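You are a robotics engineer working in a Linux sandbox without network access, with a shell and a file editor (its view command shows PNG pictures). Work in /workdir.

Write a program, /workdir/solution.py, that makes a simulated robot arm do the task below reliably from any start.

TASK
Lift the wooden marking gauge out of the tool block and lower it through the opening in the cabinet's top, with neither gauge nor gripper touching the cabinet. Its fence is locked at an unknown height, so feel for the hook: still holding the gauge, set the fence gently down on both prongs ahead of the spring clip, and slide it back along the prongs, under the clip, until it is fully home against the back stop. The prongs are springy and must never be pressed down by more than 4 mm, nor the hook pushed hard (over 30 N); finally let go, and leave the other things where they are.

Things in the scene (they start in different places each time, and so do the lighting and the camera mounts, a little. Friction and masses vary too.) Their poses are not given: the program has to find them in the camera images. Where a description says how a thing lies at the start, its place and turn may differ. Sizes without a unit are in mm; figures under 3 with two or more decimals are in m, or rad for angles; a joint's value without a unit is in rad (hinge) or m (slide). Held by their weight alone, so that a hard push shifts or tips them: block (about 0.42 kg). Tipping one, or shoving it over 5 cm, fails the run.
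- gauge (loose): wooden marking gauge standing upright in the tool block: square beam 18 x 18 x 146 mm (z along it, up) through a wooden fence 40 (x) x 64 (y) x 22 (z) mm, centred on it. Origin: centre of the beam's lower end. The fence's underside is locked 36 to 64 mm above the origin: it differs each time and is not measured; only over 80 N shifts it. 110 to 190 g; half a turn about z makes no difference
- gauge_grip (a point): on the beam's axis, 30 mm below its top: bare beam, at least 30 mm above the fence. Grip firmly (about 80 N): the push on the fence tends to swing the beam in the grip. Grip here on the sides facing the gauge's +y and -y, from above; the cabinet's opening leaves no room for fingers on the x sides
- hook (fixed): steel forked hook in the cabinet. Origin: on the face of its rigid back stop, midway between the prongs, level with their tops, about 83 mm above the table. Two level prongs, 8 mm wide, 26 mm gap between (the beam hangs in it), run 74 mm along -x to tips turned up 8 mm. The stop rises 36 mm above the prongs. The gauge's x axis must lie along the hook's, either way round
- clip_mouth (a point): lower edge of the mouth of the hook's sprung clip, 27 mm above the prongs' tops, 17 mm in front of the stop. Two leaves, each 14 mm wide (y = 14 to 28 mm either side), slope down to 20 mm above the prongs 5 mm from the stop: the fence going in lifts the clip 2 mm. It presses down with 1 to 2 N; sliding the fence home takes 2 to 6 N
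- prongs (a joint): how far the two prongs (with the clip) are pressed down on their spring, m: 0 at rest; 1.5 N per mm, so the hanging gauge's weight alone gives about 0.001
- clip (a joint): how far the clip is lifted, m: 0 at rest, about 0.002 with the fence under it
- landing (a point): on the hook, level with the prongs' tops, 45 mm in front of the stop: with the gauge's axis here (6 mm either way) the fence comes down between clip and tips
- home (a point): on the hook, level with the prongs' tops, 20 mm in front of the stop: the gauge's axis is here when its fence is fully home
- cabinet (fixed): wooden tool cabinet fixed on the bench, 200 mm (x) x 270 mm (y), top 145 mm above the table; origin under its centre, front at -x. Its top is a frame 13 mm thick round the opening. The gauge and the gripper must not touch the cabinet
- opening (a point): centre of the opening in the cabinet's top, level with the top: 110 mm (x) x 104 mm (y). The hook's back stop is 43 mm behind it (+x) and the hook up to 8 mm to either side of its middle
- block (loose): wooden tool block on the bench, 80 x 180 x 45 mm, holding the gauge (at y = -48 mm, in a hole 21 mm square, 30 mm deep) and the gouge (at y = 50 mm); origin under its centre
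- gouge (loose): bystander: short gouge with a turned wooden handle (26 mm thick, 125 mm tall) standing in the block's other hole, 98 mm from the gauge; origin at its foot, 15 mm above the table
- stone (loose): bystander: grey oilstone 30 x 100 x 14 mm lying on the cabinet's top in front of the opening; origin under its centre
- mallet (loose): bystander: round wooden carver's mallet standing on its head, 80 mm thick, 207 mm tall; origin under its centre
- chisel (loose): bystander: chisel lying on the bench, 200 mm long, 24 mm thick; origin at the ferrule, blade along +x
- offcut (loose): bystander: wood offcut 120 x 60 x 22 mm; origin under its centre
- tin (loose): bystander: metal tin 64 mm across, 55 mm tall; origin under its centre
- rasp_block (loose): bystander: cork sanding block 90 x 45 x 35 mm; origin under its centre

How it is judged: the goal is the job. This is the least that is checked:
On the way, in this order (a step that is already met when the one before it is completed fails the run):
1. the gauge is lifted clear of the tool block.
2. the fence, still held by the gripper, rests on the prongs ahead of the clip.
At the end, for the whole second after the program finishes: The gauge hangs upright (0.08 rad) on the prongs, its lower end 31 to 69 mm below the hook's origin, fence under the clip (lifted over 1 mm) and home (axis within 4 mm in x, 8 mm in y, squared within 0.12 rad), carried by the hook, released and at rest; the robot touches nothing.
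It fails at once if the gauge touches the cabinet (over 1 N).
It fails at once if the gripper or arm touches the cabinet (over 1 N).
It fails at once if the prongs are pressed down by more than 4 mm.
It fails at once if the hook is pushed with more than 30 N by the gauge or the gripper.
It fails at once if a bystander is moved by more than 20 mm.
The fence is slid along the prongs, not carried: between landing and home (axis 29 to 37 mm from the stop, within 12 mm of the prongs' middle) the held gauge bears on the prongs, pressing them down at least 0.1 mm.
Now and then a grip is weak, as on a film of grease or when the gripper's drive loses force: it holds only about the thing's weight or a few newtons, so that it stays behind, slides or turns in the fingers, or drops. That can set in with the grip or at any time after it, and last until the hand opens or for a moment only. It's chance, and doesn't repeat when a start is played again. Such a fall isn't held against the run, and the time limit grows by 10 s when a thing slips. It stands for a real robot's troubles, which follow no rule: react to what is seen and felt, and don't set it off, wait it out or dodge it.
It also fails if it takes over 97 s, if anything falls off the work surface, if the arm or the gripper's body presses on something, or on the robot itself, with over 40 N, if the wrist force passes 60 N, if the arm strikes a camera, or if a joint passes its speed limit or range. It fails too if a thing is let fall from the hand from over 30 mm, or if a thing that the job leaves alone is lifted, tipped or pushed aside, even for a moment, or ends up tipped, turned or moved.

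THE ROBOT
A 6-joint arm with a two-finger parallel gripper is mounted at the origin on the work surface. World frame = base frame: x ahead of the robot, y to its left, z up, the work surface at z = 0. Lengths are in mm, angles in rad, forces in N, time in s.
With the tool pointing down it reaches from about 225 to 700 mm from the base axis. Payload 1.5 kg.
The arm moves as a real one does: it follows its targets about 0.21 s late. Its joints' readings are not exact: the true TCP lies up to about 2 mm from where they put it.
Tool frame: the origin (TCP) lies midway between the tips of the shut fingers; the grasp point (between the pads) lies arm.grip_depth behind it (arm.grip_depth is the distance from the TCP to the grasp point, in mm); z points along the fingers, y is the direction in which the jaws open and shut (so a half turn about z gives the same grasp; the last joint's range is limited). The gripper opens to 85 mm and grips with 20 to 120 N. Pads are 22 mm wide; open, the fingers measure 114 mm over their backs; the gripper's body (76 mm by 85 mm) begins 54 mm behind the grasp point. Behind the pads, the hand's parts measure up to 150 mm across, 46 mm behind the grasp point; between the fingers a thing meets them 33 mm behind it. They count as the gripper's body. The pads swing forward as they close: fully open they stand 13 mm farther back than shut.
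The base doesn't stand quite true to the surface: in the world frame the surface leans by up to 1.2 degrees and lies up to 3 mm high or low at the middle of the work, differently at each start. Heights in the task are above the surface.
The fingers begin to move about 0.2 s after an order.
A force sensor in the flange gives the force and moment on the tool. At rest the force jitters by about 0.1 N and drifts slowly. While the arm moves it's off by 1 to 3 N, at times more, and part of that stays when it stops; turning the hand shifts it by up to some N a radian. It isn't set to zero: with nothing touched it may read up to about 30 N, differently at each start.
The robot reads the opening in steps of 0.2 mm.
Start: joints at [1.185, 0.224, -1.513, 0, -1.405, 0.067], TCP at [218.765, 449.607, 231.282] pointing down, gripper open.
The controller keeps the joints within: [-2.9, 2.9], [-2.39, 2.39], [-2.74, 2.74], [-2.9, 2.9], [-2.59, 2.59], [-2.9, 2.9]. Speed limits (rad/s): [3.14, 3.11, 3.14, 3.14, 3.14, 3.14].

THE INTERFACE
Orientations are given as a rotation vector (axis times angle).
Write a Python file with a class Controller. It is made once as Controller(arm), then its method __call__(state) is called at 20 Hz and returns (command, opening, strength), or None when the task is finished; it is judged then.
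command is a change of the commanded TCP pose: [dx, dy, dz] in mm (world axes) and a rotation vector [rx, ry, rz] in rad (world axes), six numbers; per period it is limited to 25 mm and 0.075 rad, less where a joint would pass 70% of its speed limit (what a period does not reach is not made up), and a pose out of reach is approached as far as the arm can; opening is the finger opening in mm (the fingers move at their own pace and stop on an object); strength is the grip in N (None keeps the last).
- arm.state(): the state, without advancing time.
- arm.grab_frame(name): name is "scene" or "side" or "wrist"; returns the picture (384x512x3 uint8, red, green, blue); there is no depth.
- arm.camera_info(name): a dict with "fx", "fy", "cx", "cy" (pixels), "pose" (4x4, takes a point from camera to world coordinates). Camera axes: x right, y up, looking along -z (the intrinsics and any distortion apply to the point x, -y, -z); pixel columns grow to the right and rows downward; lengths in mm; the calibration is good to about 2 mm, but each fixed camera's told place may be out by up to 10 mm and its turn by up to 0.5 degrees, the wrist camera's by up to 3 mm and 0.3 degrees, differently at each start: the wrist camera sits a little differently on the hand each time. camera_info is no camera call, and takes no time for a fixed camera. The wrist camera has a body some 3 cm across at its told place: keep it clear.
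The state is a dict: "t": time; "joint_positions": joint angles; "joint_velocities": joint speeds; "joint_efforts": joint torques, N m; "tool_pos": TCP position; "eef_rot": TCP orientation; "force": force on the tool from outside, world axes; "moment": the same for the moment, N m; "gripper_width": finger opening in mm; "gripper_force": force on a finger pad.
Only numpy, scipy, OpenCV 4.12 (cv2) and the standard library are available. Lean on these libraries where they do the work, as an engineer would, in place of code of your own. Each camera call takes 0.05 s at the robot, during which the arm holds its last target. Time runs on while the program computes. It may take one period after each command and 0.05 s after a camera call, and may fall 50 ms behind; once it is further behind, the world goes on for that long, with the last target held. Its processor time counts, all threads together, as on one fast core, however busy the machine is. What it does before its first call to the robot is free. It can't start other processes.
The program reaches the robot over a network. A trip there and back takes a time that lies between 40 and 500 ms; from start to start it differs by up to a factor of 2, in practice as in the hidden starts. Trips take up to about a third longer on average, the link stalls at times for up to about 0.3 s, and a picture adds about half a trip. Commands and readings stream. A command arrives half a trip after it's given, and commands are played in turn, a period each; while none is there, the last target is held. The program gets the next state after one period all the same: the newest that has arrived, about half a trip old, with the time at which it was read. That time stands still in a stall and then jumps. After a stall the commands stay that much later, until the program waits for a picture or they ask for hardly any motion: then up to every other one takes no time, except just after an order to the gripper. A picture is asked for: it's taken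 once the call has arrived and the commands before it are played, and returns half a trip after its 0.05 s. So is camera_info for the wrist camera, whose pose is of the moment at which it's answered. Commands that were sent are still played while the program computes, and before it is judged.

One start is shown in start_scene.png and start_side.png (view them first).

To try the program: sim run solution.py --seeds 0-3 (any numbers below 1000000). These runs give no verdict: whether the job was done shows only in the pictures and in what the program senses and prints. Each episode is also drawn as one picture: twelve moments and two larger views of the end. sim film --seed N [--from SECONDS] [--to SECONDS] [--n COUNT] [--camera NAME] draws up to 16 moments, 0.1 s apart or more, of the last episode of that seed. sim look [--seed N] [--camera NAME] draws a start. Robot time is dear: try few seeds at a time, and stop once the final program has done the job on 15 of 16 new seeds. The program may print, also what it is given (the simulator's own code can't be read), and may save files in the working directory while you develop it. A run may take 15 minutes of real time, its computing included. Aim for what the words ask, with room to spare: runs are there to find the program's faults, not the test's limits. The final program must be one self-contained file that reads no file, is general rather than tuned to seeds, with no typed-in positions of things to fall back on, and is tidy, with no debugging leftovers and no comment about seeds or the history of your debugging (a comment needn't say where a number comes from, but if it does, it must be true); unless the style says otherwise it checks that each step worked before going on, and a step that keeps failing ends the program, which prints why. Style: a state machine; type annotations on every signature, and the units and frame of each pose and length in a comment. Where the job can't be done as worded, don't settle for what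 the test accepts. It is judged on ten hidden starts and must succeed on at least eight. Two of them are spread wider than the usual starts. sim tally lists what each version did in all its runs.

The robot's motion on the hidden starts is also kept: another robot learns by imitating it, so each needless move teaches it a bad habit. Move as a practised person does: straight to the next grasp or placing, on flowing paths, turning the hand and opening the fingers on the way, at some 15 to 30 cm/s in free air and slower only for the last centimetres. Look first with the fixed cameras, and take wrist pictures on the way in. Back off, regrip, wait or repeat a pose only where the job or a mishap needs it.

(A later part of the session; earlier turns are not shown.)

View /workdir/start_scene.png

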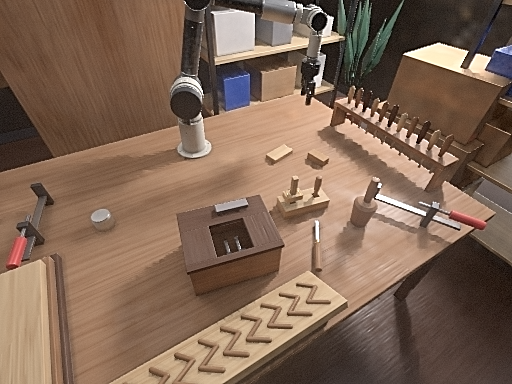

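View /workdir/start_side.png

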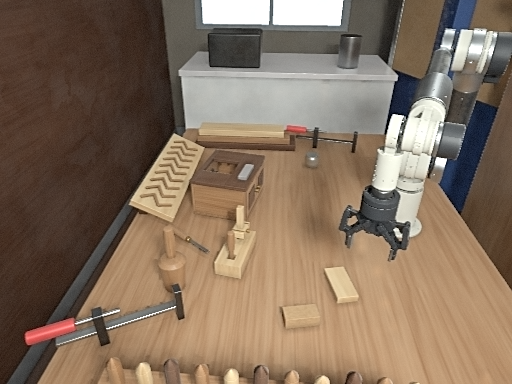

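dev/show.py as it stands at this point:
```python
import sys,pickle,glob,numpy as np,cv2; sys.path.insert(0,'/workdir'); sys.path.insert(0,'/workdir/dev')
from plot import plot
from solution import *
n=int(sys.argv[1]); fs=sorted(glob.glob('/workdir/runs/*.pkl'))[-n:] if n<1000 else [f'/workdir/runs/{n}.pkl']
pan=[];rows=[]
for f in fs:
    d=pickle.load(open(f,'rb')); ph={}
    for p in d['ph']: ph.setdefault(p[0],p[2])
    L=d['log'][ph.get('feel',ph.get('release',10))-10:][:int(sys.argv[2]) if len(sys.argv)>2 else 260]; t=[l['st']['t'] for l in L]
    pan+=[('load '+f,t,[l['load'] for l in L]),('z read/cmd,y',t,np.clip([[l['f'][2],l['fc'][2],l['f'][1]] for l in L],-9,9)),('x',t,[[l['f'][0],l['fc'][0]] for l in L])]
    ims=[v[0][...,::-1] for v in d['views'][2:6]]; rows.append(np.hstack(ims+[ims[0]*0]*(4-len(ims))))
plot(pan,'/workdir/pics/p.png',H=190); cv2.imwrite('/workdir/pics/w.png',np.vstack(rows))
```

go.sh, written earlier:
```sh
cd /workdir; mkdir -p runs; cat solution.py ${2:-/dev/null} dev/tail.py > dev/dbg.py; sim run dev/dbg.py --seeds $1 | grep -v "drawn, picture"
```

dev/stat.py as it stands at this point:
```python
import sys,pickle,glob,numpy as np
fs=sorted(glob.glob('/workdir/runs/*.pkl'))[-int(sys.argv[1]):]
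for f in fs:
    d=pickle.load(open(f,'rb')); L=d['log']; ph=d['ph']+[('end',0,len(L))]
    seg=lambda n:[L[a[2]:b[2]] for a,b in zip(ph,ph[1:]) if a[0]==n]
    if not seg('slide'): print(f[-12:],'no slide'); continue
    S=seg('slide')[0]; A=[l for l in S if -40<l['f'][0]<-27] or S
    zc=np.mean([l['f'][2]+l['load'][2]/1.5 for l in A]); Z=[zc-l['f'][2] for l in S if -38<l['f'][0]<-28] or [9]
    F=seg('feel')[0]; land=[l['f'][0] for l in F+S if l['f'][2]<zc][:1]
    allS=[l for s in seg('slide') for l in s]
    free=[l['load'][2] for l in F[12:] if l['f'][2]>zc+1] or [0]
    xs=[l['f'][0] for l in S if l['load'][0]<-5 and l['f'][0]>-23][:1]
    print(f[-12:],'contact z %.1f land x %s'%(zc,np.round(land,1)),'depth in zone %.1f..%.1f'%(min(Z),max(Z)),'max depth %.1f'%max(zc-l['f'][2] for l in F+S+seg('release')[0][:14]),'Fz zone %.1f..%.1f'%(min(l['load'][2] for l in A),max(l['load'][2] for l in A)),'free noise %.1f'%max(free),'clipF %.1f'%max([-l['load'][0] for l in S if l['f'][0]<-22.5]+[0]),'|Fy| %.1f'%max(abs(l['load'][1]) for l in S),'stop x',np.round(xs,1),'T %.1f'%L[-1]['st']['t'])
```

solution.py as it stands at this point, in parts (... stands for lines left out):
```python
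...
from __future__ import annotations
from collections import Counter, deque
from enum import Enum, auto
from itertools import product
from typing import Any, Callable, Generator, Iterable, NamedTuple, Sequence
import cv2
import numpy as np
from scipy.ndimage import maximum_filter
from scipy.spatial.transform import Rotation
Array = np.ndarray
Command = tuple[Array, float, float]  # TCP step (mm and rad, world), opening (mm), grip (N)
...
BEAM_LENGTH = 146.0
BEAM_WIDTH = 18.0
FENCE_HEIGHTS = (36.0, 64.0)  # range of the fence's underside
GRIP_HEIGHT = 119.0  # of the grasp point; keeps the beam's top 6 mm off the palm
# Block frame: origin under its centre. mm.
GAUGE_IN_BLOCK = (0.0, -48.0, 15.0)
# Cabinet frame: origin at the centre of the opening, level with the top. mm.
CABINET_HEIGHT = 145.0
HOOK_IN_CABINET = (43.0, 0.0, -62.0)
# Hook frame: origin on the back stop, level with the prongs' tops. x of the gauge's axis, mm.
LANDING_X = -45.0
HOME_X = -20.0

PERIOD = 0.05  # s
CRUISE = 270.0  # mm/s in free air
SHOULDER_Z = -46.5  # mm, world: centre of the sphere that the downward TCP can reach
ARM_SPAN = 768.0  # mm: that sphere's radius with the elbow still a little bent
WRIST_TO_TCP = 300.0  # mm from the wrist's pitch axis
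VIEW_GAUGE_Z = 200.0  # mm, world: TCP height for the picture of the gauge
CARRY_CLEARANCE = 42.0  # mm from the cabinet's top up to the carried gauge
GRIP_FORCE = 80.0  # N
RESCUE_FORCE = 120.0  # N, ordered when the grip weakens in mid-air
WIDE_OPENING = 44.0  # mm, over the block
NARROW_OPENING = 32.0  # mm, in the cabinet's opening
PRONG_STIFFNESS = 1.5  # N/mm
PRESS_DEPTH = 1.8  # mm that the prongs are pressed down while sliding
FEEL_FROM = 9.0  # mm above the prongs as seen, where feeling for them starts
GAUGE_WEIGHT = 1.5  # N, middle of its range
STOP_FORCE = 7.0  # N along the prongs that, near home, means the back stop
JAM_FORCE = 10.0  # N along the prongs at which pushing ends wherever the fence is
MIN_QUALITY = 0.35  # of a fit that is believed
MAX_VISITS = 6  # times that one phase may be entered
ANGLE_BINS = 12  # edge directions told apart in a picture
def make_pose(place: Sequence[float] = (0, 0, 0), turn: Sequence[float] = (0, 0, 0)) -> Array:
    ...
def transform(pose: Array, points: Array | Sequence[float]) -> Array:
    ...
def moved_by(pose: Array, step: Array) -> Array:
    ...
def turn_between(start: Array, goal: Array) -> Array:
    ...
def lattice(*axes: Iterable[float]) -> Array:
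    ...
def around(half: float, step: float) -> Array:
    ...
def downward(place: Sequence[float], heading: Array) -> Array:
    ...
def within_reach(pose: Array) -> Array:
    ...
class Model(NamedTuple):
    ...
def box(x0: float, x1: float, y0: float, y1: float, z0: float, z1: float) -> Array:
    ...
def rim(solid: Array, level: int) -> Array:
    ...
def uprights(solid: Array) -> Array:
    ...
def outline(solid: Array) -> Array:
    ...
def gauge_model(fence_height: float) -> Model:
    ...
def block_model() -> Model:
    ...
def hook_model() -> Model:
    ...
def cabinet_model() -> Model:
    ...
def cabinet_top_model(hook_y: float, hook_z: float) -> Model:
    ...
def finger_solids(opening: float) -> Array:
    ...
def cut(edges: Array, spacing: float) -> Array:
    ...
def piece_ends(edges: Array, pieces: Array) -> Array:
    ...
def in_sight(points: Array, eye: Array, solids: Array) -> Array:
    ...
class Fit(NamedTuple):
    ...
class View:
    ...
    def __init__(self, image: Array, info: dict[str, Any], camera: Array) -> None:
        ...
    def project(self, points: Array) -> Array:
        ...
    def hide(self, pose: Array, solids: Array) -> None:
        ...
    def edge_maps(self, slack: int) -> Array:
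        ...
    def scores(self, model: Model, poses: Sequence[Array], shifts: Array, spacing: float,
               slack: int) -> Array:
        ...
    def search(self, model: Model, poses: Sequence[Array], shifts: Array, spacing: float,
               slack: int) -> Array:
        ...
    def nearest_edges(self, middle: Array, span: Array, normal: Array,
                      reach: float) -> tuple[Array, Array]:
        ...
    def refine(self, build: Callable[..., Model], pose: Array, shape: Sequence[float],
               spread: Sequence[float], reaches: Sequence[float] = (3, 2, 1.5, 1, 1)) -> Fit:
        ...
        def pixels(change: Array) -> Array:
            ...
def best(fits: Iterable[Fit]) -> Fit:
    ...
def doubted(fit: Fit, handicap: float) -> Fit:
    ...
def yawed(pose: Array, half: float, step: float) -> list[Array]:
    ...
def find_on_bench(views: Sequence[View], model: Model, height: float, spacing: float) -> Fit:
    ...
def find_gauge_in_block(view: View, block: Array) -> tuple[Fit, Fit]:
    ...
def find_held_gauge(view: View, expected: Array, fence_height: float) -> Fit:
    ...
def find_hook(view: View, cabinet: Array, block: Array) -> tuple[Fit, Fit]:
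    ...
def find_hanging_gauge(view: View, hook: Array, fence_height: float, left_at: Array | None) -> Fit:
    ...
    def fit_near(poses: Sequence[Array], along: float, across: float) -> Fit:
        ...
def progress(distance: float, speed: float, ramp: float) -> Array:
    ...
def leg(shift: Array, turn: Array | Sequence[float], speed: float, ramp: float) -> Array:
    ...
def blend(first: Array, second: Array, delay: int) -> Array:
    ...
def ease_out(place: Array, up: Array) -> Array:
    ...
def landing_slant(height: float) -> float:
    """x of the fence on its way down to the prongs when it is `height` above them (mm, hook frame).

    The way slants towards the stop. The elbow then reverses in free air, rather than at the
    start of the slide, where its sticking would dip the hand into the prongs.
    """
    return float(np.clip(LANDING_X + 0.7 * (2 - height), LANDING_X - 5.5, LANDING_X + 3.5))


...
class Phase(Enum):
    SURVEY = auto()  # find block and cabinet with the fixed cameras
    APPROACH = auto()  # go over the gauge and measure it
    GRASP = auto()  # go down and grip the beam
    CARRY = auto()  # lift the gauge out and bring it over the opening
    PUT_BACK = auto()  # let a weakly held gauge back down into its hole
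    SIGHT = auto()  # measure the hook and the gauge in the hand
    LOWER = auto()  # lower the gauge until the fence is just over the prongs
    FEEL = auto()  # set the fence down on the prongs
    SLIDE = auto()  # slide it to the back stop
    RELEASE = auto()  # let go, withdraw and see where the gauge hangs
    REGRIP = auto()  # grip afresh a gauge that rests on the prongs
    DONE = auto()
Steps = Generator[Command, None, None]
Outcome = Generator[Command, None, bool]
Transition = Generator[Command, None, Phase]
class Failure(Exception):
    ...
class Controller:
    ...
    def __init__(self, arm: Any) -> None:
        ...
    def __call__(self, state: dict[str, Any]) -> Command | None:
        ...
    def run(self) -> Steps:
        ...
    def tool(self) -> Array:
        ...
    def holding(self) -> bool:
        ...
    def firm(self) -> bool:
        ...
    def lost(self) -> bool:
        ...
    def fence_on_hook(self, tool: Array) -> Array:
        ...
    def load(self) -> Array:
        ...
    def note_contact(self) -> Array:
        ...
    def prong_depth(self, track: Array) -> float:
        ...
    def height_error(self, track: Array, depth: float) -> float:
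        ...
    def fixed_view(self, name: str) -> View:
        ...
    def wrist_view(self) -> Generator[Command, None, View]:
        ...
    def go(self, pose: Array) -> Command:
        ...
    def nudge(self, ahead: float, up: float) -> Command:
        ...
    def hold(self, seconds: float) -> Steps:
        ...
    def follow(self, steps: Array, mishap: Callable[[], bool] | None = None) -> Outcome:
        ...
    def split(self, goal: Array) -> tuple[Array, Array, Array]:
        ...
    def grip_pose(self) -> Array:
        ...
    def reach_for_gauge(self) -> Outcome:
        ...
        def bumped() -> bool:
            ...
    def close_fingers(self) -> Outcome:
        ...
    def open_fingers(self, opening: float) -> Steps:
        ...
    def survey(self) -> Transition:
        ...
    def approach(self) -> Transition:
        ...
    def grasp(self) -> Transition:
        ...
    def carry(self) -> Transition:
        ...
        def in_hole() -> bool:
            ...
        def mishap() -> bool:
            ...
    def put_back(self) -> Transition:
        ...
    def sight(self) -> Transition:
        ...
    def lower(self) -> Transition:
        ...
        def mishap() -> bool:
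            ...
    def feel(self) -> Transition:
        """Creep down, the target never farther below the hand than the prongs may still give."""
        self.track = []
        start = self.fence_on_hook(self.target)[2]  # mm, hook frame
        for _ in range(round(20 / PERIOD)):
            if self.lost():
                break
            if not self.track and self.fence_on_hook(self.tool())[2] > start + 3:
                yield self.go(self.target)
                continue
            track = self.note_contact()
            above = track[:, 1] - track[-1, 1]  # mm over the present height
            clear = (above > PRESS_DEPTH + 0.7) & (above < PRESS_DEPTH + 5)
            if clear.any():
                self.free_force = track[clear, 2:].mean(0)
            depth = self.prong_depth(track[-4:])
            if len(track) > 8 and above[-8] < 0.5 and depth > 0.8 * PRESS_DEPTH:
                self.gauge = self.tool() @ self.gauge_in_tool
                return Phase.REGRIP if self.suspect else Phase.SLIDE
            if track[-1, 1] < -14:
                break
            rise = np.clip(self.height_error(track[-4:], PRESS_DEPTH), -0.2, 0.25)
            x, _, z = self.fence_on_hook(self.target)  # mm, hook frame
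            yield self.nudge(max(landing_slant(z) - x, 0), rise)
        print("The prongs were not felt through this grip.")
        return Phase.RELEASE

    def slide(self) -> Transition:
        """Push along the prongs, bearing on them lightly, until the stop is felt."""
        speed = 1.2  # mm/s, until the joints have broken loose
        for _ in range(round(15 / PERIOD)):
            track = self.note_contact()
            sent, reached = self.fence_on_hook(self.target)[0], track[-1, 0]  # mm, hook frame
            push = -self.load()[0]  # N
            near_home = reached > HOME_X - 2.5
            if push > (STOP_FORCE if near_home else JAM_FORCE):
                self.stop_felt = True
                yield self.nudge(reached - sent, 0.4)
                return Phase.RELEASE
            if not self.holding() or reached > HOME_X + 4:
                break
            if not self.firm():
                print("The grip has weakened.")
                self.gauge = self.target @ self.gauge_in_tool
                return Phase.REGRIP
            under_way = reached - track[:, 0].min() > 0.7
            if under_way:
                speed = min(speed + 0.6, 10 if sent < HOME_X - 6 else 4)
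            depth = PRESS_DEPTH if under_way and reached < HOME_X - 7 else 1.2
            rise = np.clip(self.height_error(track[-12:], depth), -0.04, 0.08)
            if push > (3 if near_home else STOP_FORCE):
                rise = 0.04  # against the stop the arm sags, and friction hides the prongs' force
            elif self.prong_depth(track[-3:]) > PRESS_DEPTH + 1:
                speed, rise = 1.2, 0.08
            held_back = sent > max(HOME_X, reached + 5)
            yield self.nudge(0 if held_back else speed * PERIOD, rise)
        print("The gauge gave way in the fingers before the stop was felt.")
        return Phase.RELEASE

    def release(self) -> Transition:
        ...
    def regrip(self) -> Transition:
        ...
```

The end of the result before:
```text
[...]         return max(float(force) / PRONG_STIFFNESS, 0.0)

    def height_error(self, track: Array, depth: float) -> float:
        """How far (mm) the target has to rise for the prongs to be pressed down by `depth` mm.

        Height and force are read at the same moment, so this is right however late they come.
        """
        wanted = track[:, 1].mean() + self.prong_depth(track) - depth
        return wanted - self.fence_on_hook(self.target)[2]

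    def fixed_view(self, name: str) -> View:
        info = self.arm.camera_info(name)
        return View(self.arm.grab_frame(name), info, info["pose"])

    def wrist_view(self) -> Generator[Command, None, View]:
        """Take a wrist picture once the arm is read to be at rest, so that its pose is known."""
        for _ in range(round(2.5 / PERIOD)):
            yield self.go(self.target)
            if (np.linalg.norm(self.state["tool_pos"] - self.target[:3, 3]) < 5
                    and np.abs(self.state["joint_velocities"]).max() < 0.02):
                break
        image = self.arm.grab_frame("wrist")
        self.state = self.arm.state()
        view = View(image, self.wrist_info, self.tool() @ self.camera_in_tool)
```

```bash
cd /workdir && python3 dev/stat.py 40 2>&1 | cut -c1-150; cat dev/ed.py
```

```text
Traceback (most recent call last):
  File "/workdir/dev/stat.py", line 13, in <module>
    print(f[-12:],'contact z %.1f land x %s'%(zc,np.round(land,1)),'depth in zone %.1f..%.1f'%(min(Z),max(Z)),'max depth %.1f'%max(zc-l['f'][2] for l 
                                                                                                                                                      
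IndexError: list index out of range
class Ed:
    def __init__(s): s.s=open('/workdir/solution.py').read()
    def rep(s,a,b):
        assert s.s.count(a)==1,(s.s.count(a),a)
        s.s=s.s.replace(a,b)
    def between(s,a,b,new):
        i=s.s.index(a); j=s.s.index(b,i) if b else len(s.s); s.s=s.s[:i]+new+s.s[j:]
    def save(s): open('/workdir/solution.py','w').write(s.s)
```

```bash
cd /workdir && sed -i "s/seg('release')\[0\]\[:14\]/(seg('release') or [[]])[0][:14]/" dev/stat.py; python3 dev/stat.py 40 2>&1 | cut -c1-150
```

```text
41550430.pkl contact z 3.0 land x [-45.] depth in zone 1.3..1.5 max depth 3.0 Fz zone 0.9..3.2 free noise 0.9 clipF 3.7 |Fy| 1.5 stop x [-19.] T 30.9
41550712.pkl contact z 2.5 land x [-45.1] depth in zone 1.7..1.8 max depth 3.4 Fz zone 1.7..3.3 free noise 1.7 clipF 3.1 |Fy| 1.3 stop x [-18.5] T 31.
76441923.pkl contact z 4.1 land x [-46.8] depth in zone 1.9..2.1 max depth 2.2 Fz zone 2.3..3.5 free noise 0.6 clipF 3.1 |Fy| 1.0 stop x [-18.6] T 22.
76456146.pkl contact z 1.4 land x [-43.] depth in zone 1.5..1.9 max depth 3.4 Fz zone 1.5..3.7 free noise 0.9 clipF 1.9 |Fy| 1.7 stop x [] T 55.5
76596597.pkl contact z -0.0 land x [-41.9] depth in zone 1.5..2.1 max depth 2.2 Fz zone 2.0..3.6 free noise 1.1 clipF 3.1 |Fy| 1.4 stop x [-20.] T 21.
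76622955.pkl contact z 7.3 land x [-47.4] depth in zone 1.5..1.8 max depth 2.7 Fz zone 1.8..3.3 free noise 0.0 clipF 4.6 |Fy| 1.5 stop x [-19.7] T 20.
60201373.pkl contact z 0.2 land x [-43.1] depth in zone 1.4..2.0 max depth 2.1 Fz zone 2.1..2.8 free noise 0.7 clipF 3.7 |Fy| 1.0 stop x [-20.6] T 21.
60486793.pkl contact z -0.5 land x [-43.3] depth in zone 1.7..1.9 max depth 2.2 Fz zone 2.3..3.1 free noise 1.0 clipF 2.8 |Fy| 0.7 stop x [-19.9] T 21
60586259.pkl contact z 0.7 land x [-44.5] depth in zone 2.0..2.3 max depth 2.4 Fz zone 2.3..3.9 free noise 0.5 clipF 3.4 |Fy| 1.0 stop x [-18.9] T 23.
60625774.pkl contact z 2.6 land x [-45.6] depth in zone 1.9..2.3 max depth 3.3 Fz zone 2.0..4.0 free noise 1.0 clipF 3.1 |Fy| 1.0 stop x [-20.5] T 21.
27963121.pkl contact z 2.0 land x [-44.8] depth in zone 1.7..2.1 max depth 3.2 Fz zone 1.8..3.9 free noise 1.1 clipF 3.6 |Fy| 1.1 stop x [-20.2] T 21.
57048363.pkl contact z -0.3 land x [-43.2] depth in zone 1.8..2.3 max depth 2.5 Fz zone 2.7..3.8 free noise 1.5 clipF 3.1 |Fy| 1.2 stop x [-19.7] T 23
89840570.pkl contact z 0.6 land x [-44.] depth in zone 1.6..2.0 max depth 2.0 Fz zone 1.8..3.4 free noise 0.7 clipF 2.7 |Fy| 2.1 stop x [-19.7] T 22.5
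20034830.pkl contact z 1.5 land x [-44.6] depth in zone 1.7..2.1 max depth 2.6 Fz zone 2.2..3.3 free noise 0.9 clipF 2.8 |Fy| 1.1 stop x [-20.6] T 25.
57798802.pkl contact z 1.0 land x [-44.4] depth in zone 1.8..2.0 max depth 2.1 Fz zone 2.2..3.4 free noise 1.0 clipF 3.4 |Fy| 1.3 stop x [-19.9] T 21.
05421788.pkl contact z 2.6 land x [-45.6] depth in zone 1.6..2.1 max depth 3.0 Fz zone 2.0..3.1 free noise 0.7 clipF 3.3 |Fy| 1.3 stop x [-20.] T 26.6
41639841.pkl contact z 1.0 land x [-44.3] depth in zone 1.8..2.0 max depth 2.0 Fz zone 2.5..3.3 free noise 0.8 clipF 3.2 |Fy| 1.1 stop x [-19.2] T 26.
81666781.pkl contact z 0.8 land x [-44.1] depth in zone 9.0..9.0 max depth 1.5 Fz zone 2.2..2.3 free noise 1.0 clipF 0.1 |Fy| 1.0 stop x [] T 31.1
Traceback (most recent call last):
  File "/workdir/dev/stat.py", line 9, in <module>
    F=seg('feel')[0]; land=[l['f'][0] for l in F+S if l['f'][2]<zc][:1]
      ~~~~~~~~~~~^^^
IndexError: list index out of range
```

```bash
cd /workdir && sed -i "s/if not seg('slide'):/if not seg('slide') or not seg('feel'):/" dev/stat.py; python3 dev/stat.py 40 2>&1 | cut -c1-150 | tail -22
```

```text
57048363.pkl contact z -0.3 land x [-43.2] depth in zone 1.8..2.3 max depth 2.5 Fz zone 2.7..3.8 free noise 1.5 clipF 3.1 |Fy| 1.2 stop x [-19.7] T 23
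89840570.pkl contact z 0.6 land x [-44.] depth in zone 1.6..2.0 max depth 2.0 Fz zone 1.8..3.4 free noise 0.7 clipF 2.7 |Fy| 2.1 stop x [-19.7] T 22.5
20034830.pkl contact z 1.5 land x [-44.6] depth in zone 1.7..2.1 max depth 2.6 Fz zone 2.2..3.3 free noise 0.9 clipF 2.8 |Fy| 1.1 stop x [-20.6] T 25.
57798802.pkl contact z 1.0 land x [-44.4] depth in zone 1.8..2.0 max depth 2.1 Fz zone 2.2..3.4 free noise 1.0 clipF 3.4 |Fy| 1.3 stop x [-19.9] T 21.
05421788.pkl contact z 2.6 land x [-45.6] depth in zone 1.6..2.1 max depth 3.0 Fz zone 2.0..3.1 free noise 0.7 clipF 3.3 |Fy| 1.3 stop x [-20.] T 26.6
41639841.pkl contact z 1.0 land x [-44.3] depth in zone 1.8..2.0 max depth 2.0 Fz zone 2.5..3.3 free noise 0.8 clipF 3.2 |Fy| 1.1 stop x [-19.2] T 26.
81666781.pkl contact z 0.8 land x [-44.1] depth in zone 9.0..9.0 max depth 1.5 Fz zone 2.2..2.3 free noise 1.0 clipF 0.1 |Fy| 1.0 stop x [] T 31.1
24505189.pkl no slide
29650079.pkl no slide
60292551.pkl contact z 1.6 land x [-44.7] depth in zone 1.9..2.1 max depth 3.1 Fz zone 2.5..3.6 free noise 0.7 clipF 2.3 |Fy| 1.3 stop x [-20.] T 26.8
29110739.pkl contact z 0.0 land x [-43.7] depth in zone 1.7..2.1 max depth 2.1 Fz zone 2.2..3.5 free noise 1.0 clipF 3.6 |Fy| 0.8 stop x [-19.6] T 24.
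61353883.pkl contact z 4.2 land x [-49.3] depth in zone 1.7..1.9 max depth 2.1 Fz zone 2.1..2.9 free noise 1.5 clipF 3.0 |Fy| 1.0 stop x [-19.7] T 21.
33113386.pkl contact z 0.9 land x [-44.4] depth in zone 1.9..2.4 max depth 2.4 Fz zone 2.6..3.8 free noise 0.3 clipF 3.5 |Fy| 1.1 stop x [-19.4] T 24.
66099511.pkl contact z 1.1 land x [-44.4] depth in zone 1.6..1.9 max depth 2.0 Fz zone 2.0..3.1 free noise 0.9 clipF 2.6 |Fy| 0.9 stop x [-19.3] T 29.
25167677.pkl contact z 1.2 land x [-44.4] depth in zone 1.9..2.4 max depth 2.4 Fz zone 2.6..4.0 free noise 1.7 clipF 3.3 |Fy| 1.1 stop x [-19.2] T 24.
55703541.pkl contact z -0.8 land x [-43.] depth in zone 1.5..1.9 max depth 2.0 Fz zone 2.1..3.1 free noise 0.6 clipF 3.4 |Fy| 1.3 stop x [-20.6] T 23.
82177420.pkl contact z 1.2 land x [-44.8] depth in zone 2.1..2.3 max depth 3.7 Fz zone 2.7..3.7 free noise 1.8 clipF 3.4 |Fy| 1.5 stop x [-18.2] T 27.
90194877.pkl contact z -3.2 land x [-41.4] depth in zone 1.5..1.9 max depth 3.9 Fz zone 2.1..5.0 free noise 0.6 clipF 3.6 |Fy| 1.3 stop x [-20.6] T 31
71423246.pkl contact z -2.8 land x [-41.9] depth in zone 1.7..2.1 max depth 4.0 Fz zone 1.8..5.5 free noise 0.8 clipF 3.1 |Fy| 1.2 stop x [-20.1] T 32
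18980907.pkl contact z 3.1 land x [-45.9] depth in zone 1.5..1.9 max depth 2.7 Fz zone 1.7..3.1 free noise 0.7 clipF 3.5 |Fy| 0.8 stop x [-20.1] T 23.
19102973.pkl contact z -0.3 land x [-43.4] depth in zone 1.6..2.0 max depth 2.1 Fz zone 2.1..3.3 free noise 0.9 clipF 3.5 |Fy| 0.6 stop x [-19.8] T 23
19113503.pkl contact z 2.0 land x [-45.1] depth in zone 1.8..1.9 max depth 2.8 Fz zone 2.4..3.4 free noise 1.0 clipF 2.5 |Fy| 0.6 stop x [-19.7] T 25.
```

```bash
cd /workdir && python3 dev/show.py $(basename runs/*82177420.pkl .pkl)
```

View /workdir/pics/p.png

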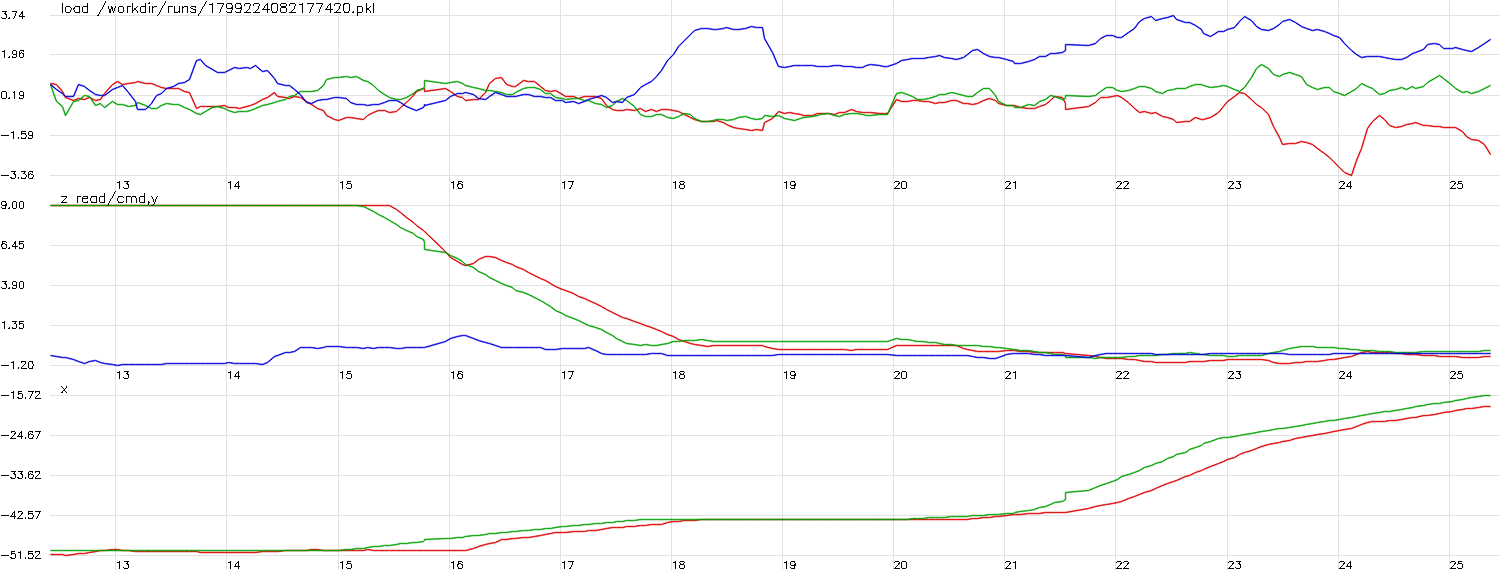

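```bash
cd /workdir && cat > dev/endz.py <<'E'
import sys,pickle,glob,numpy as np
for f in sorted(glob.glob('/workdir/runs/*.pkl'))[-int(sys.argv[1]):]:
    d=pickle.load(open(f,'rb')); L=d['log']; ph=d['ph']+[('end',0,len(L))]
    seg=lambda n:[L[a[2]:b[2]] for a,b in zip(ph,ph[1:]) if a[0]==n]
    if not seg('slide') or not seg('release'): continue
    S=seg('slide')[-1]; A=[l for l in S if -40<l['f'][0]<-27] or S
    zc=np.mean([l['f'][2]+l['load'][2]/1.5 for l in A])
    E=S[-16:]+seg('release')[-1][:16]
    if max(zc-l['f'][2] for l in E)<2.7: continue
    print(f[-12:])
    print(' depth',' '.join('%5.1f'%(zc-l['f'][2]) for l in E[::2]))
    print(' cmd  ',' '.join('%5.1f'%(zc-l['fc'][2]) for l in E[::2]))
    print(' Fz   ',' '.join('%5.1f'%(l['load'][2]) for l in E[::2]))
    print(' Fx   ',' '.join('%5.1f'%(l['load'][0]) for l in E[::2]))
    print(' pad  ',' '.join('%5.0f'%(l['st']['gripper_force']) for l in E[::2]))
E
python3 dev/endz.py 12
```

```text
82177420.pkl
 depth   1.9   2.0   1.9   1.9   1.9   2.0   2.0   2.1   2.1   2.2   2.2   2.2   2.3   3.1   3.7   3.4
 cmd     1.6   1.6   1.6   1.5   1.5   1.5   1.5   1.5   1.1   1.1   1.1   1.1   1.1   1.1   1.0  -0.8
 Fz      2.3   2.2   2.3   2.6   3.1   3.4   3.8   4.3   4.5   4.8   5.1   5.6   5.6   5.3   2.5   0.8
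 Fx     -1.3  -1.7  -1.8  -2.4  -3.6  -4.8  -6.0  -6.7  -7.9  -9.2 -10.5 -11.4 -11.6  -8.0  -1.4   0.4
 pad      78    78    78    78    78    78    78    78    78    78    78    78    78    78     0     0
71423246.pkl
 depth   1.4   1.4   1.4   1.4   1.4   1.5   1.5   1.6   1.6   1.6   1.6   1.6   2.0   2.9   2.2   1.4
 cmd     1.4   1.3   1.3   1.3   1.2   1.1   1.1   1.0   0.6   0.6   0.6   0.6   0.6   0.5  -1.3  -7.3
 Fz      2.0   1.9   1.8   2.1   2.6   2.8   2.9   3.2   3.1   3.4   3.9   4.0   4.0   2.0   2.0   1.6
 Fx     -1.1  -1.2  -1.4  -2.1  -3.4  -4.6  -5.8  -6.7  -7.7  -8.7  -9.9 -10.6  -9.1  -2.2  -0.0  -0.1
 pad      78    78    78    78    78    78    78    78    78    78    78    78    78     0     0     0
19113503.pkl
 depth   1.5   1.5   1.5   1.5   1.5   1.5   1.6   1.6   1.7   1.6   1.6   1.6   1.8   2.6   2.6   1.7
 cmd     1.4   1.4   1.4   1.4   1.4   1.4   1.3   1.2   0.8   0.8   0.8   0.8   0.8   0.2  -3.6 -12.5
 Fz      2.2   2.0   2.0   1.9   1.7   2.1   2.8   3.5   4.0   4.4   4.9   4.9   4.7   2.6   0.8   0.8
 Fx     -1.2  -1.1  -1.0  -0.9  -1.3  -2.6  -4.3  -6.3  -7.7  -9.0 -10.6 -11.0  -9.9  -2.5   0.4   0.3
 pad      78    78    78    78    78    78    78    79    79    79    79    79    79     0     0     0
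```

```bash
cd /workdir && python3 - <<'E'
import sys; sys.path.insert(0,'dev')
from ed import Ed
e=Ed()
e.rep("""    return float(np.clip(LANDING_X + 0.7 * (2 - height), LANDING_X - 5.5, LANDING_X + 3.5))""",
"""    return LANDING_X + float(np.clip(0.65 * (1 - height), -LANDING_PLAY, LANDING_PLAY))""")
e.rep("""HOME_X = -20.0
""","""LANDING_PLAY = 5.0  # either way
HOME_X = -20.0
""")
e.rep("""                self.gauge = self.tool() @ self.gauge_in_tool
                return Phase.REGRIP if self.suspect else Phase.SLIDE
""","""                self.gauge = self.tool() @ self.gauge_in_tool
                if self.fence_on_hook(self.target)[0] > LANDING_X + LANDING_PLAY - 0.1:
                    self.track = self.track[-4:]  # the slant ran out: slide as from a standstill
                return Phase.REGRIP if self.suspect else Phase.SLIDE
""")
e.rep("yield self.nudge(reached - sent, 0.4)","yield self.nudge(reached - sent, 1.0)")
e.save()
E
awk 'length>100{print FNR}' solution.py; bash dev/go.sh 201; bash dev/go.sh 9-10; python3 dev/stat.py 3 | cut -c1-150; python3 dev/endz.py 3
```

```text
seed 201: ran (26.73 s, 1.0 s of it while the program computed)
  peaks (forces smoothed over 0.04 s; joint_speed as a share of its limit): {'wrist_N': 10.41, 'joint_speed': 0.29}
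  printed:
      on_bench 0.22s [ 630. -248.  145.] [ 0.  0. -0.] [] q=0.58 |
      on_bench 0.16s [478. 128.   0.] [ 0.    0.   -0.42] [] q=0.55 |
    /workdir/runs/1799224444020676.pkl
      gauge_in_block 0.11s [472.5 122.5  -4.3] [ 0.013 -0.005 -0.464] [] q=0.56 | [450.4  79.8  10. ] [ 0.014 -0.001 -0.479] [35.] q=0.56 |
      held_gauge 0.11s [ 609.9 -247.6  187.1] [ 0.001 -0.004  0.   ] [35.1] q=0.61 |
      hook 0.19s [ 626.7 -260.   136.3] [ 0.005 -0.004  0.027] [  0.5 -62.1] q=0.69 | [ 670.  -258.    74.3] [ 0.005 -0.004  0.027] [] q=0.77 |
      hanging_gauge 0.14s [ 649.6 -258.    37.6] [0.014 0.001 0.023] [35.5] q=0.57 |
    Done: the gauge hangs at home on the hook.
    survey@0.0 approach@1.1 grasp@4.1 carry@6.6 sight@10.3 lower@11.8 feel@13.6 slide@18.5 release@22.7
1 run
seed 9: ran (25.57 s, 1.02 s of it while the program computed)
  peaks (forces smoothed over 0.04 s; joint_speed as a share of its limit): {'wrist_N': 11.44, 'joint_speed': 0.27}
  printed:
      on_bench 0.34s [ 622. -256.  145.] [0.   0.   0.14] [] q=0.55 |
      on_bench 0.20s [438. 136.   0.] [0.   0.   0.28] [] q=0.52 |
    /workdir/runs/1799224474025935.pkl
      gauge_in_block 0.16s [437.  119.1  -0.9] [-0.01   0.013  0.283] [] q=0.48 | [450.8  72.6  14.4] [-0.014  0.013  0.294] [58.6] q=0.53 |
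      held_gauge 0.11s [ 601.6 -260.2  186.7] [-0.001  0.003  0.142] [58.2] q=0.62 |
      hook 0.19s [ 616.1 -270.3  142.5] [-0.025  0.009  0.126] [  6.5 -61.7] q=0.67 | [ 656.9 -260.    80.1] [-0.025  0.009  0.127] [] q=0.73 |
      hanging_gauge 0.11s [ 636.4 -263.3   24.7] [-0.012  0.011  0.126] [58.] q=0.59 |
    Done: the gauge hangs at home on the hook.
    survey@0.0 approach@1.3 grasp@4.3 carry@6.8 sight@10.5 lower@11.8 feel@13.7 slide@17.0 release@21.6
seed 10: ran (25.17 s, 1.06 s of it while the program computed)
  peaks (forces smoothed over 0.04 s; joint_speed as a share of its limit): {'wrist_N': 11.23, 'joint_speed': 0.19}
  printed:
      on_bench 0.29s [662. -96. 145.] [ 0.    0.   -0.14] [] q=0.57 |
      on_bench 0.22s [502. 248.   0.] [0.   0.   0.28] [] q=0.58 |
    /workdir/runs/1799224474026366.pkl
      gauge_in_block 0.13s [502.6 236.5   0.4] [0.011 0.015 0.216] [] q=0.60 | [513.1 189.2  14.8] [0.012 0.015 0.24 ] [60.3] q=0.56 |
      held_gauge 0.11s [641.7 -91.3 186.8] [ 0.     0.002 -0.14 ] [60.] q=0.65 |
      hook 0.20s [ 660.5 -114.3  138.8] [ 0.002  0.012 -0.186] [ -5.9 -62.1] q=0.60 | [ 701.1 -127.9   76.3] [ 0.002  0.012 -0.186] [] q=0.74 |
      hanging_gauge 0.11s [ 680.9 -122.9   18.3] [ 0.015  0.012 -0.186] [59.5] q=0.57 |
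    Done: the gauge hangs at home on the hook.
    survey@0.0 approach@1.2 grasp@3.9 carry@6.4 sight@9.9 lower@11.3 feel@13.4 slide@16.9 release@21.4
2 run
44020676.pkl contact z -2.8 land x [-42.6] depth in zone 1.6..1.9 max depth 2.2 Fz zone 2.1..3.3 free noise 0.6 clipF 2.8 |Fy| 1.7 stop x [-20.1] T 24
74025935.pkl contact z 3.2 land x [-47.] depth in zone 1.4..1.9 max depth 2.2 Fz zone 1.7..3.0 free noise 0.8 clipF 3.4 |Fy| 0.7 stop x [-20.1] T 23.7
74026366.pkl contact z 2.3 land x [-46.1] depth in zone 1.8..1.9 max depth 2.1 Fz zone 2.4..3.5 free noise 0.5 clipF 3.1 |Fy| 1.2 stop x [-19.6] T 23.
```

```bash
cd /workdir && md5sum solution.py && sim run solution.py --seeds 300-307
```

```text
d64bcec96d633d5af697005e60113dc4  solution.py
seed 300: ran (26.72 s, 0.94 s of it while the program computed)
  peaks (forces smoothed over 0.04 s; joint_speed as a share of its limit): {'wrist_N': 11.61, 'joint_speed': 0.19}
  printed:
    Done: the gauge hangs at home on the hook.
seed 301: ran (26.67 s, 1.0 s of it while the program computed)
  peaks (forces smoothed over 0.04 s; joint_speed as a share of its limit): {'wrist_N': 11.38, 'joint_speed': 0.18}
  printed:
    Done: the gauge hangs at home on the hook.
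seed 302: ran (24.92 s, 0.95 s of it while the program computed)
  peaks (forces smoothed over 0.04 s; joint_speed as a share of its limit): {'wrist_N': 9.69, 'joint_speed': 0.26}
  printed:
    Done: the gauge hangs at home on the hook.
seed 303: ran (25.49 s, 0.98 s of it while the program computed)
  peaks (forces smoothed over 0.04 s; joint_speed as a share of its limit): {'wrist_N': 11.37, 'joint_speed': 0.25}
  printed:
    Done: the gauge hangs at home on the hook.
seed 304: ran (26.56 s, 1.04 s of it while the program computed)
  peaks (forces smoothed over 0.04 s; joint_speed as a share of its limit): {'wrist_N': 10.37, 'joint_speed': 0.26}
  printed:
    Done: the gauge hangs at home on the hook.
seed 305: ran (24.84 s, 0.98 s of it while the program computed)
  peaks (forces smoothed over 0.04 s; joint_speed as a share of its limit): {'wrist_N': 10.34, 'joint_speed': 0.27}
  printed:
    Done: the gauge hangs at home on the hook.
seed 306: ran (26.03 s, 0.99 s of it while the program computed)
  peaks (forces smoothed over 0.04 s; joint_speed as a share of its limit): {'wrist_N': 11.63, 'joint_speed': 0.25}
  printed:
    Done: the gauge hangs at home on the hook.
seed 307: ran (26.4 s, 0.97 s of it while the program computed)
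  peaks (forces smoothed over 0.04 s; joint_speed as a share of its limit): {'wrist_N': 11.09, 'joint_speed': 0.29}
  printed:
    Done: the gauge hangs at home on the hook.
seed 300 drawn, picture: /workdir/pics/film_96_300.png
seed 301 drawn, picture: /workdir/pics/film_96_301.png
seed 302 drawn, picture: /workdir/pics/film_96_302.png
seed 303 drawn, picture: /workdir/pics/film_96_303.png
seed 304 drawn, picture: /workdir/pics/film_96_304.png
seed 305 drawn, picture: /workdir/pics/film_96_305.png
seed 306 drawn, picture: /workdir/pics/film_96_306.png
seed 307 drawn, picture: /workdir/pics/film_96_307.png
8 run
```

```bash
cd /workdir && sim run solution.py --seeds 308-315 | grep -v "drawn, picture"; sim tally | tail -3; python3 - <<'E'
import cv2,glob,numpy as np
T=[]
for s in range(300,316):
    im=cv2.imread(sorted(glob.glob(f'pics/film_*_{s}.png'))[-1])
    a=cv2.resize(im[800:1050,110:430],(320,250)); b=cv2.resize(im[790:1125,720:1080],(268,250))
    t=np.hstack([a,b]); cv2.putText(t,str(s),(4,20),0,0.7,(0,255,255),2); T.append(t)
for k in (0,1):
    U=T[8*k:8*k+8]+[T[0]*0]
    cv2.imwrite(f'pics/m{k}.png',np.vstack([np.hstack(U[i:i+3]) for i in (0,3,6)]))
E
```

View /workdir/pics/m0.png

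View /workdir/pics/m1.png

```text
seed 308: ran (25.25 s, 1.01 s of it while the program computed)
  peaks (forces smoothed over 0.04 s; joint_speed as a share of its limit): {'wrist_N': 10.38, 'joint_speed': 0.2}
  printed:
    Done: the gauge hangs at home on the hook.
seed 309: ran (29.27 s, 1.06 s of it while the program computed)
  peaks (forces smoothed over 0.04 s; joint_speed as a share of its limit): {'wrist_N': 11.28, 'joint_speed': 0.2}
  printed:
    Done: the gauge hangs at home on the hook.
seed 310: ran (27.34 s, 1.03 s of it while the program computed)
  peaks (forces smoothed over 0.04 s; joint_speed as a share of its limit): {'wrist_N': 10.53, 'joint_speed': 0.25}
  printed:
    The grip is weak.
    Done: the gauge hangs at home on the hook.
seed 311: ran (24.86 s, 1.06 s of it while the program computed)
  peaks (forces smoothed over 0.04 s; joint_speed as a share of its limit): {'wrist_N': 10.53, 'joint_speed': 0.26}
  printed:
    Done: the gauge hangs at home on the hook.
seed 312: ran (28.46 s, 1.0 s of it while the program computed)
  peaks (forces smoothed over 0.04 s; joint_speed as a share of its limit): {'wrist_N': 13.51, 'joint_speed': 0.17}
  printed:
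    Done: the gauge hangs at home on the hook.
seed 313: ran (27.51 s, 0.92 s of it while the program computed)
  peaks (forces smoothed over 0.04 s; joint_speed as a share of its limit): {'wrist_N': 10.96, 'joint_speed': 0.18}
  printed:
    Done: the gauge hangs at home on the hook.
seed 314: ran (26.04 s, 0.95 s of it while the program computed)
  peaks (forces smoothed over 0.04 s; joint_speed as a share of its limit): {'wrist_N': 11.16, 'joint_speed': 0.31}
  printed:
    Done: the gauge hangs at home on the hook.
seed 315: ran (26.83 s, 0.94 s of it while the program computed)
  peaks (forces smoothed over 0.04 s; joint_speed as a share of its limit): {'wrist_N': 10.15, 'joint_speed': 0.26}
  printed:
    Done: the gauge hangs at home on the hook.
8 run
version 23, dev/dbg.py: 4 runs, on seeds 8-10,201; peak wrist force 12 N, highest fall 0 mm, largest shift of a thing to be left alone 0 mm
version 24, dev/dbg.py: 3 runs, on seeds 9-10,201; peak wrist force 11 N, highest fall 0 mm, largest shift of a thing to be left alone 0 mm
version 25, solution.py as it stands: 16 runs, on seeds 300-315; peak wrist force 14 N, highest fall 0 mm, largest shift of a thing to be left alone 1 mm
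```

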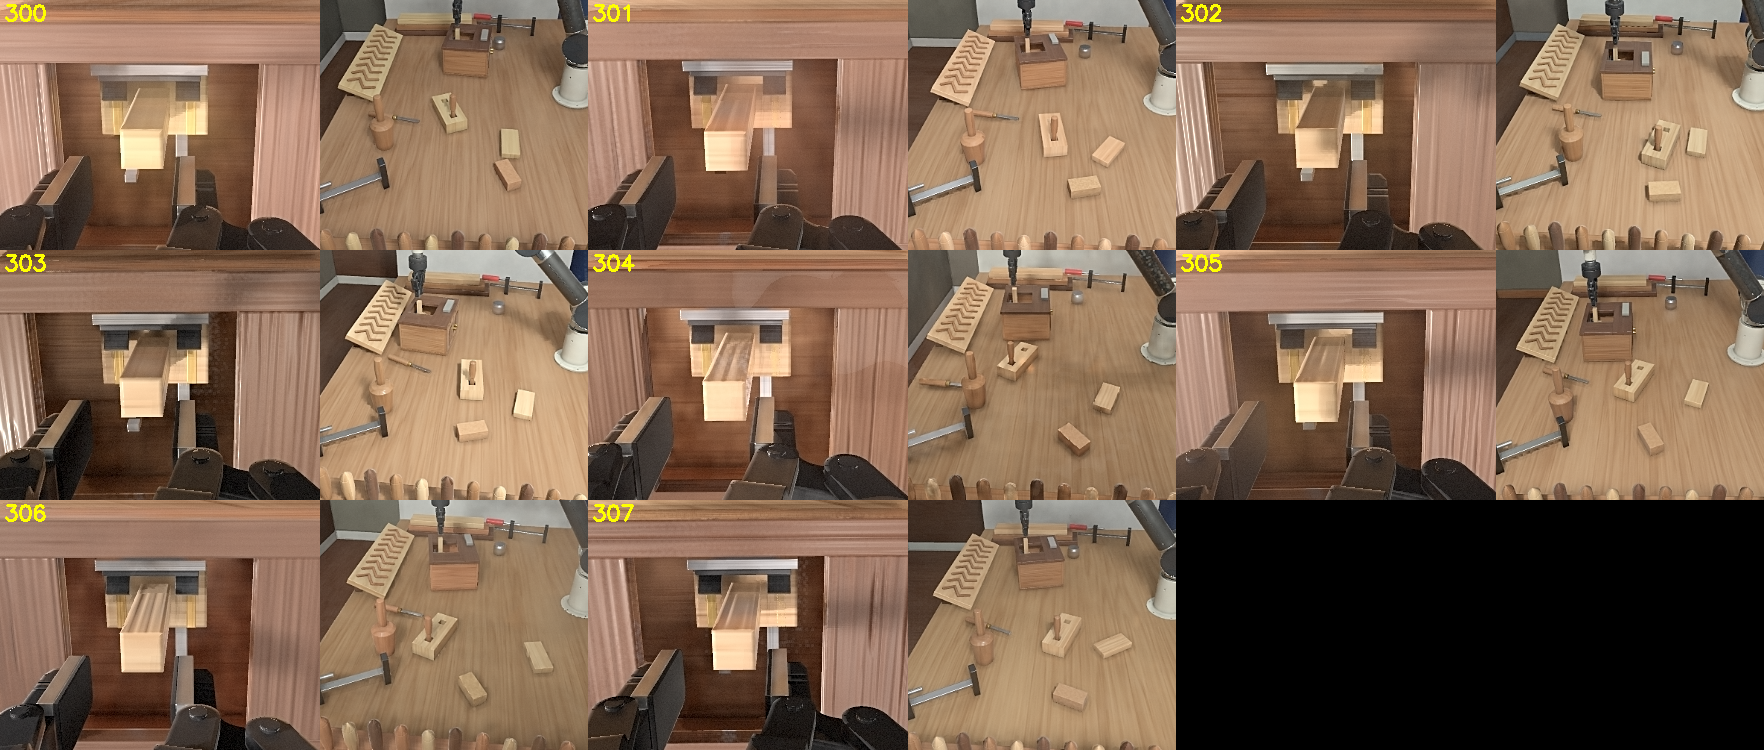

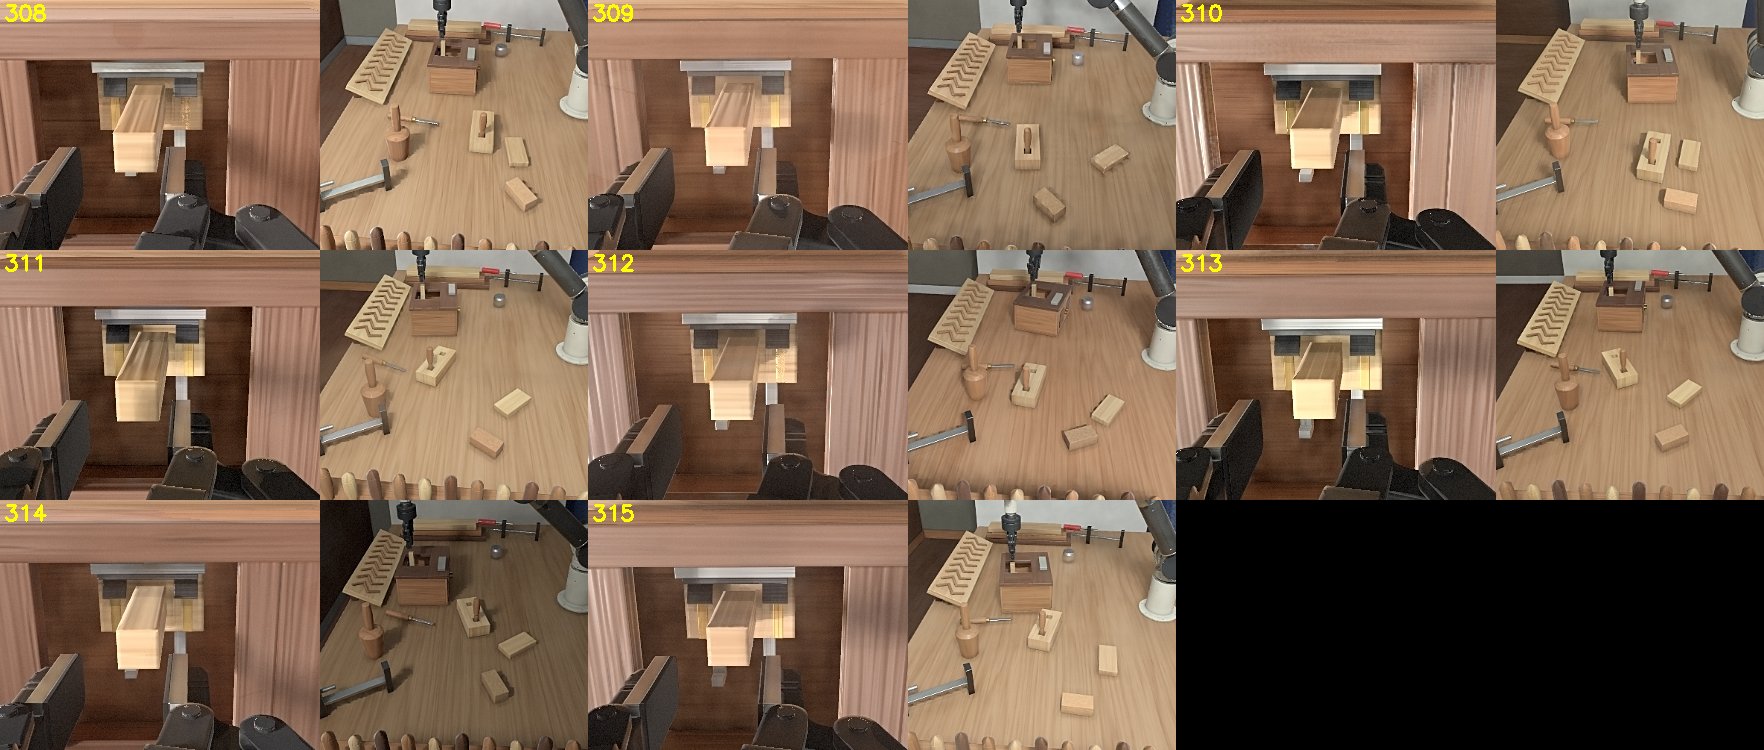

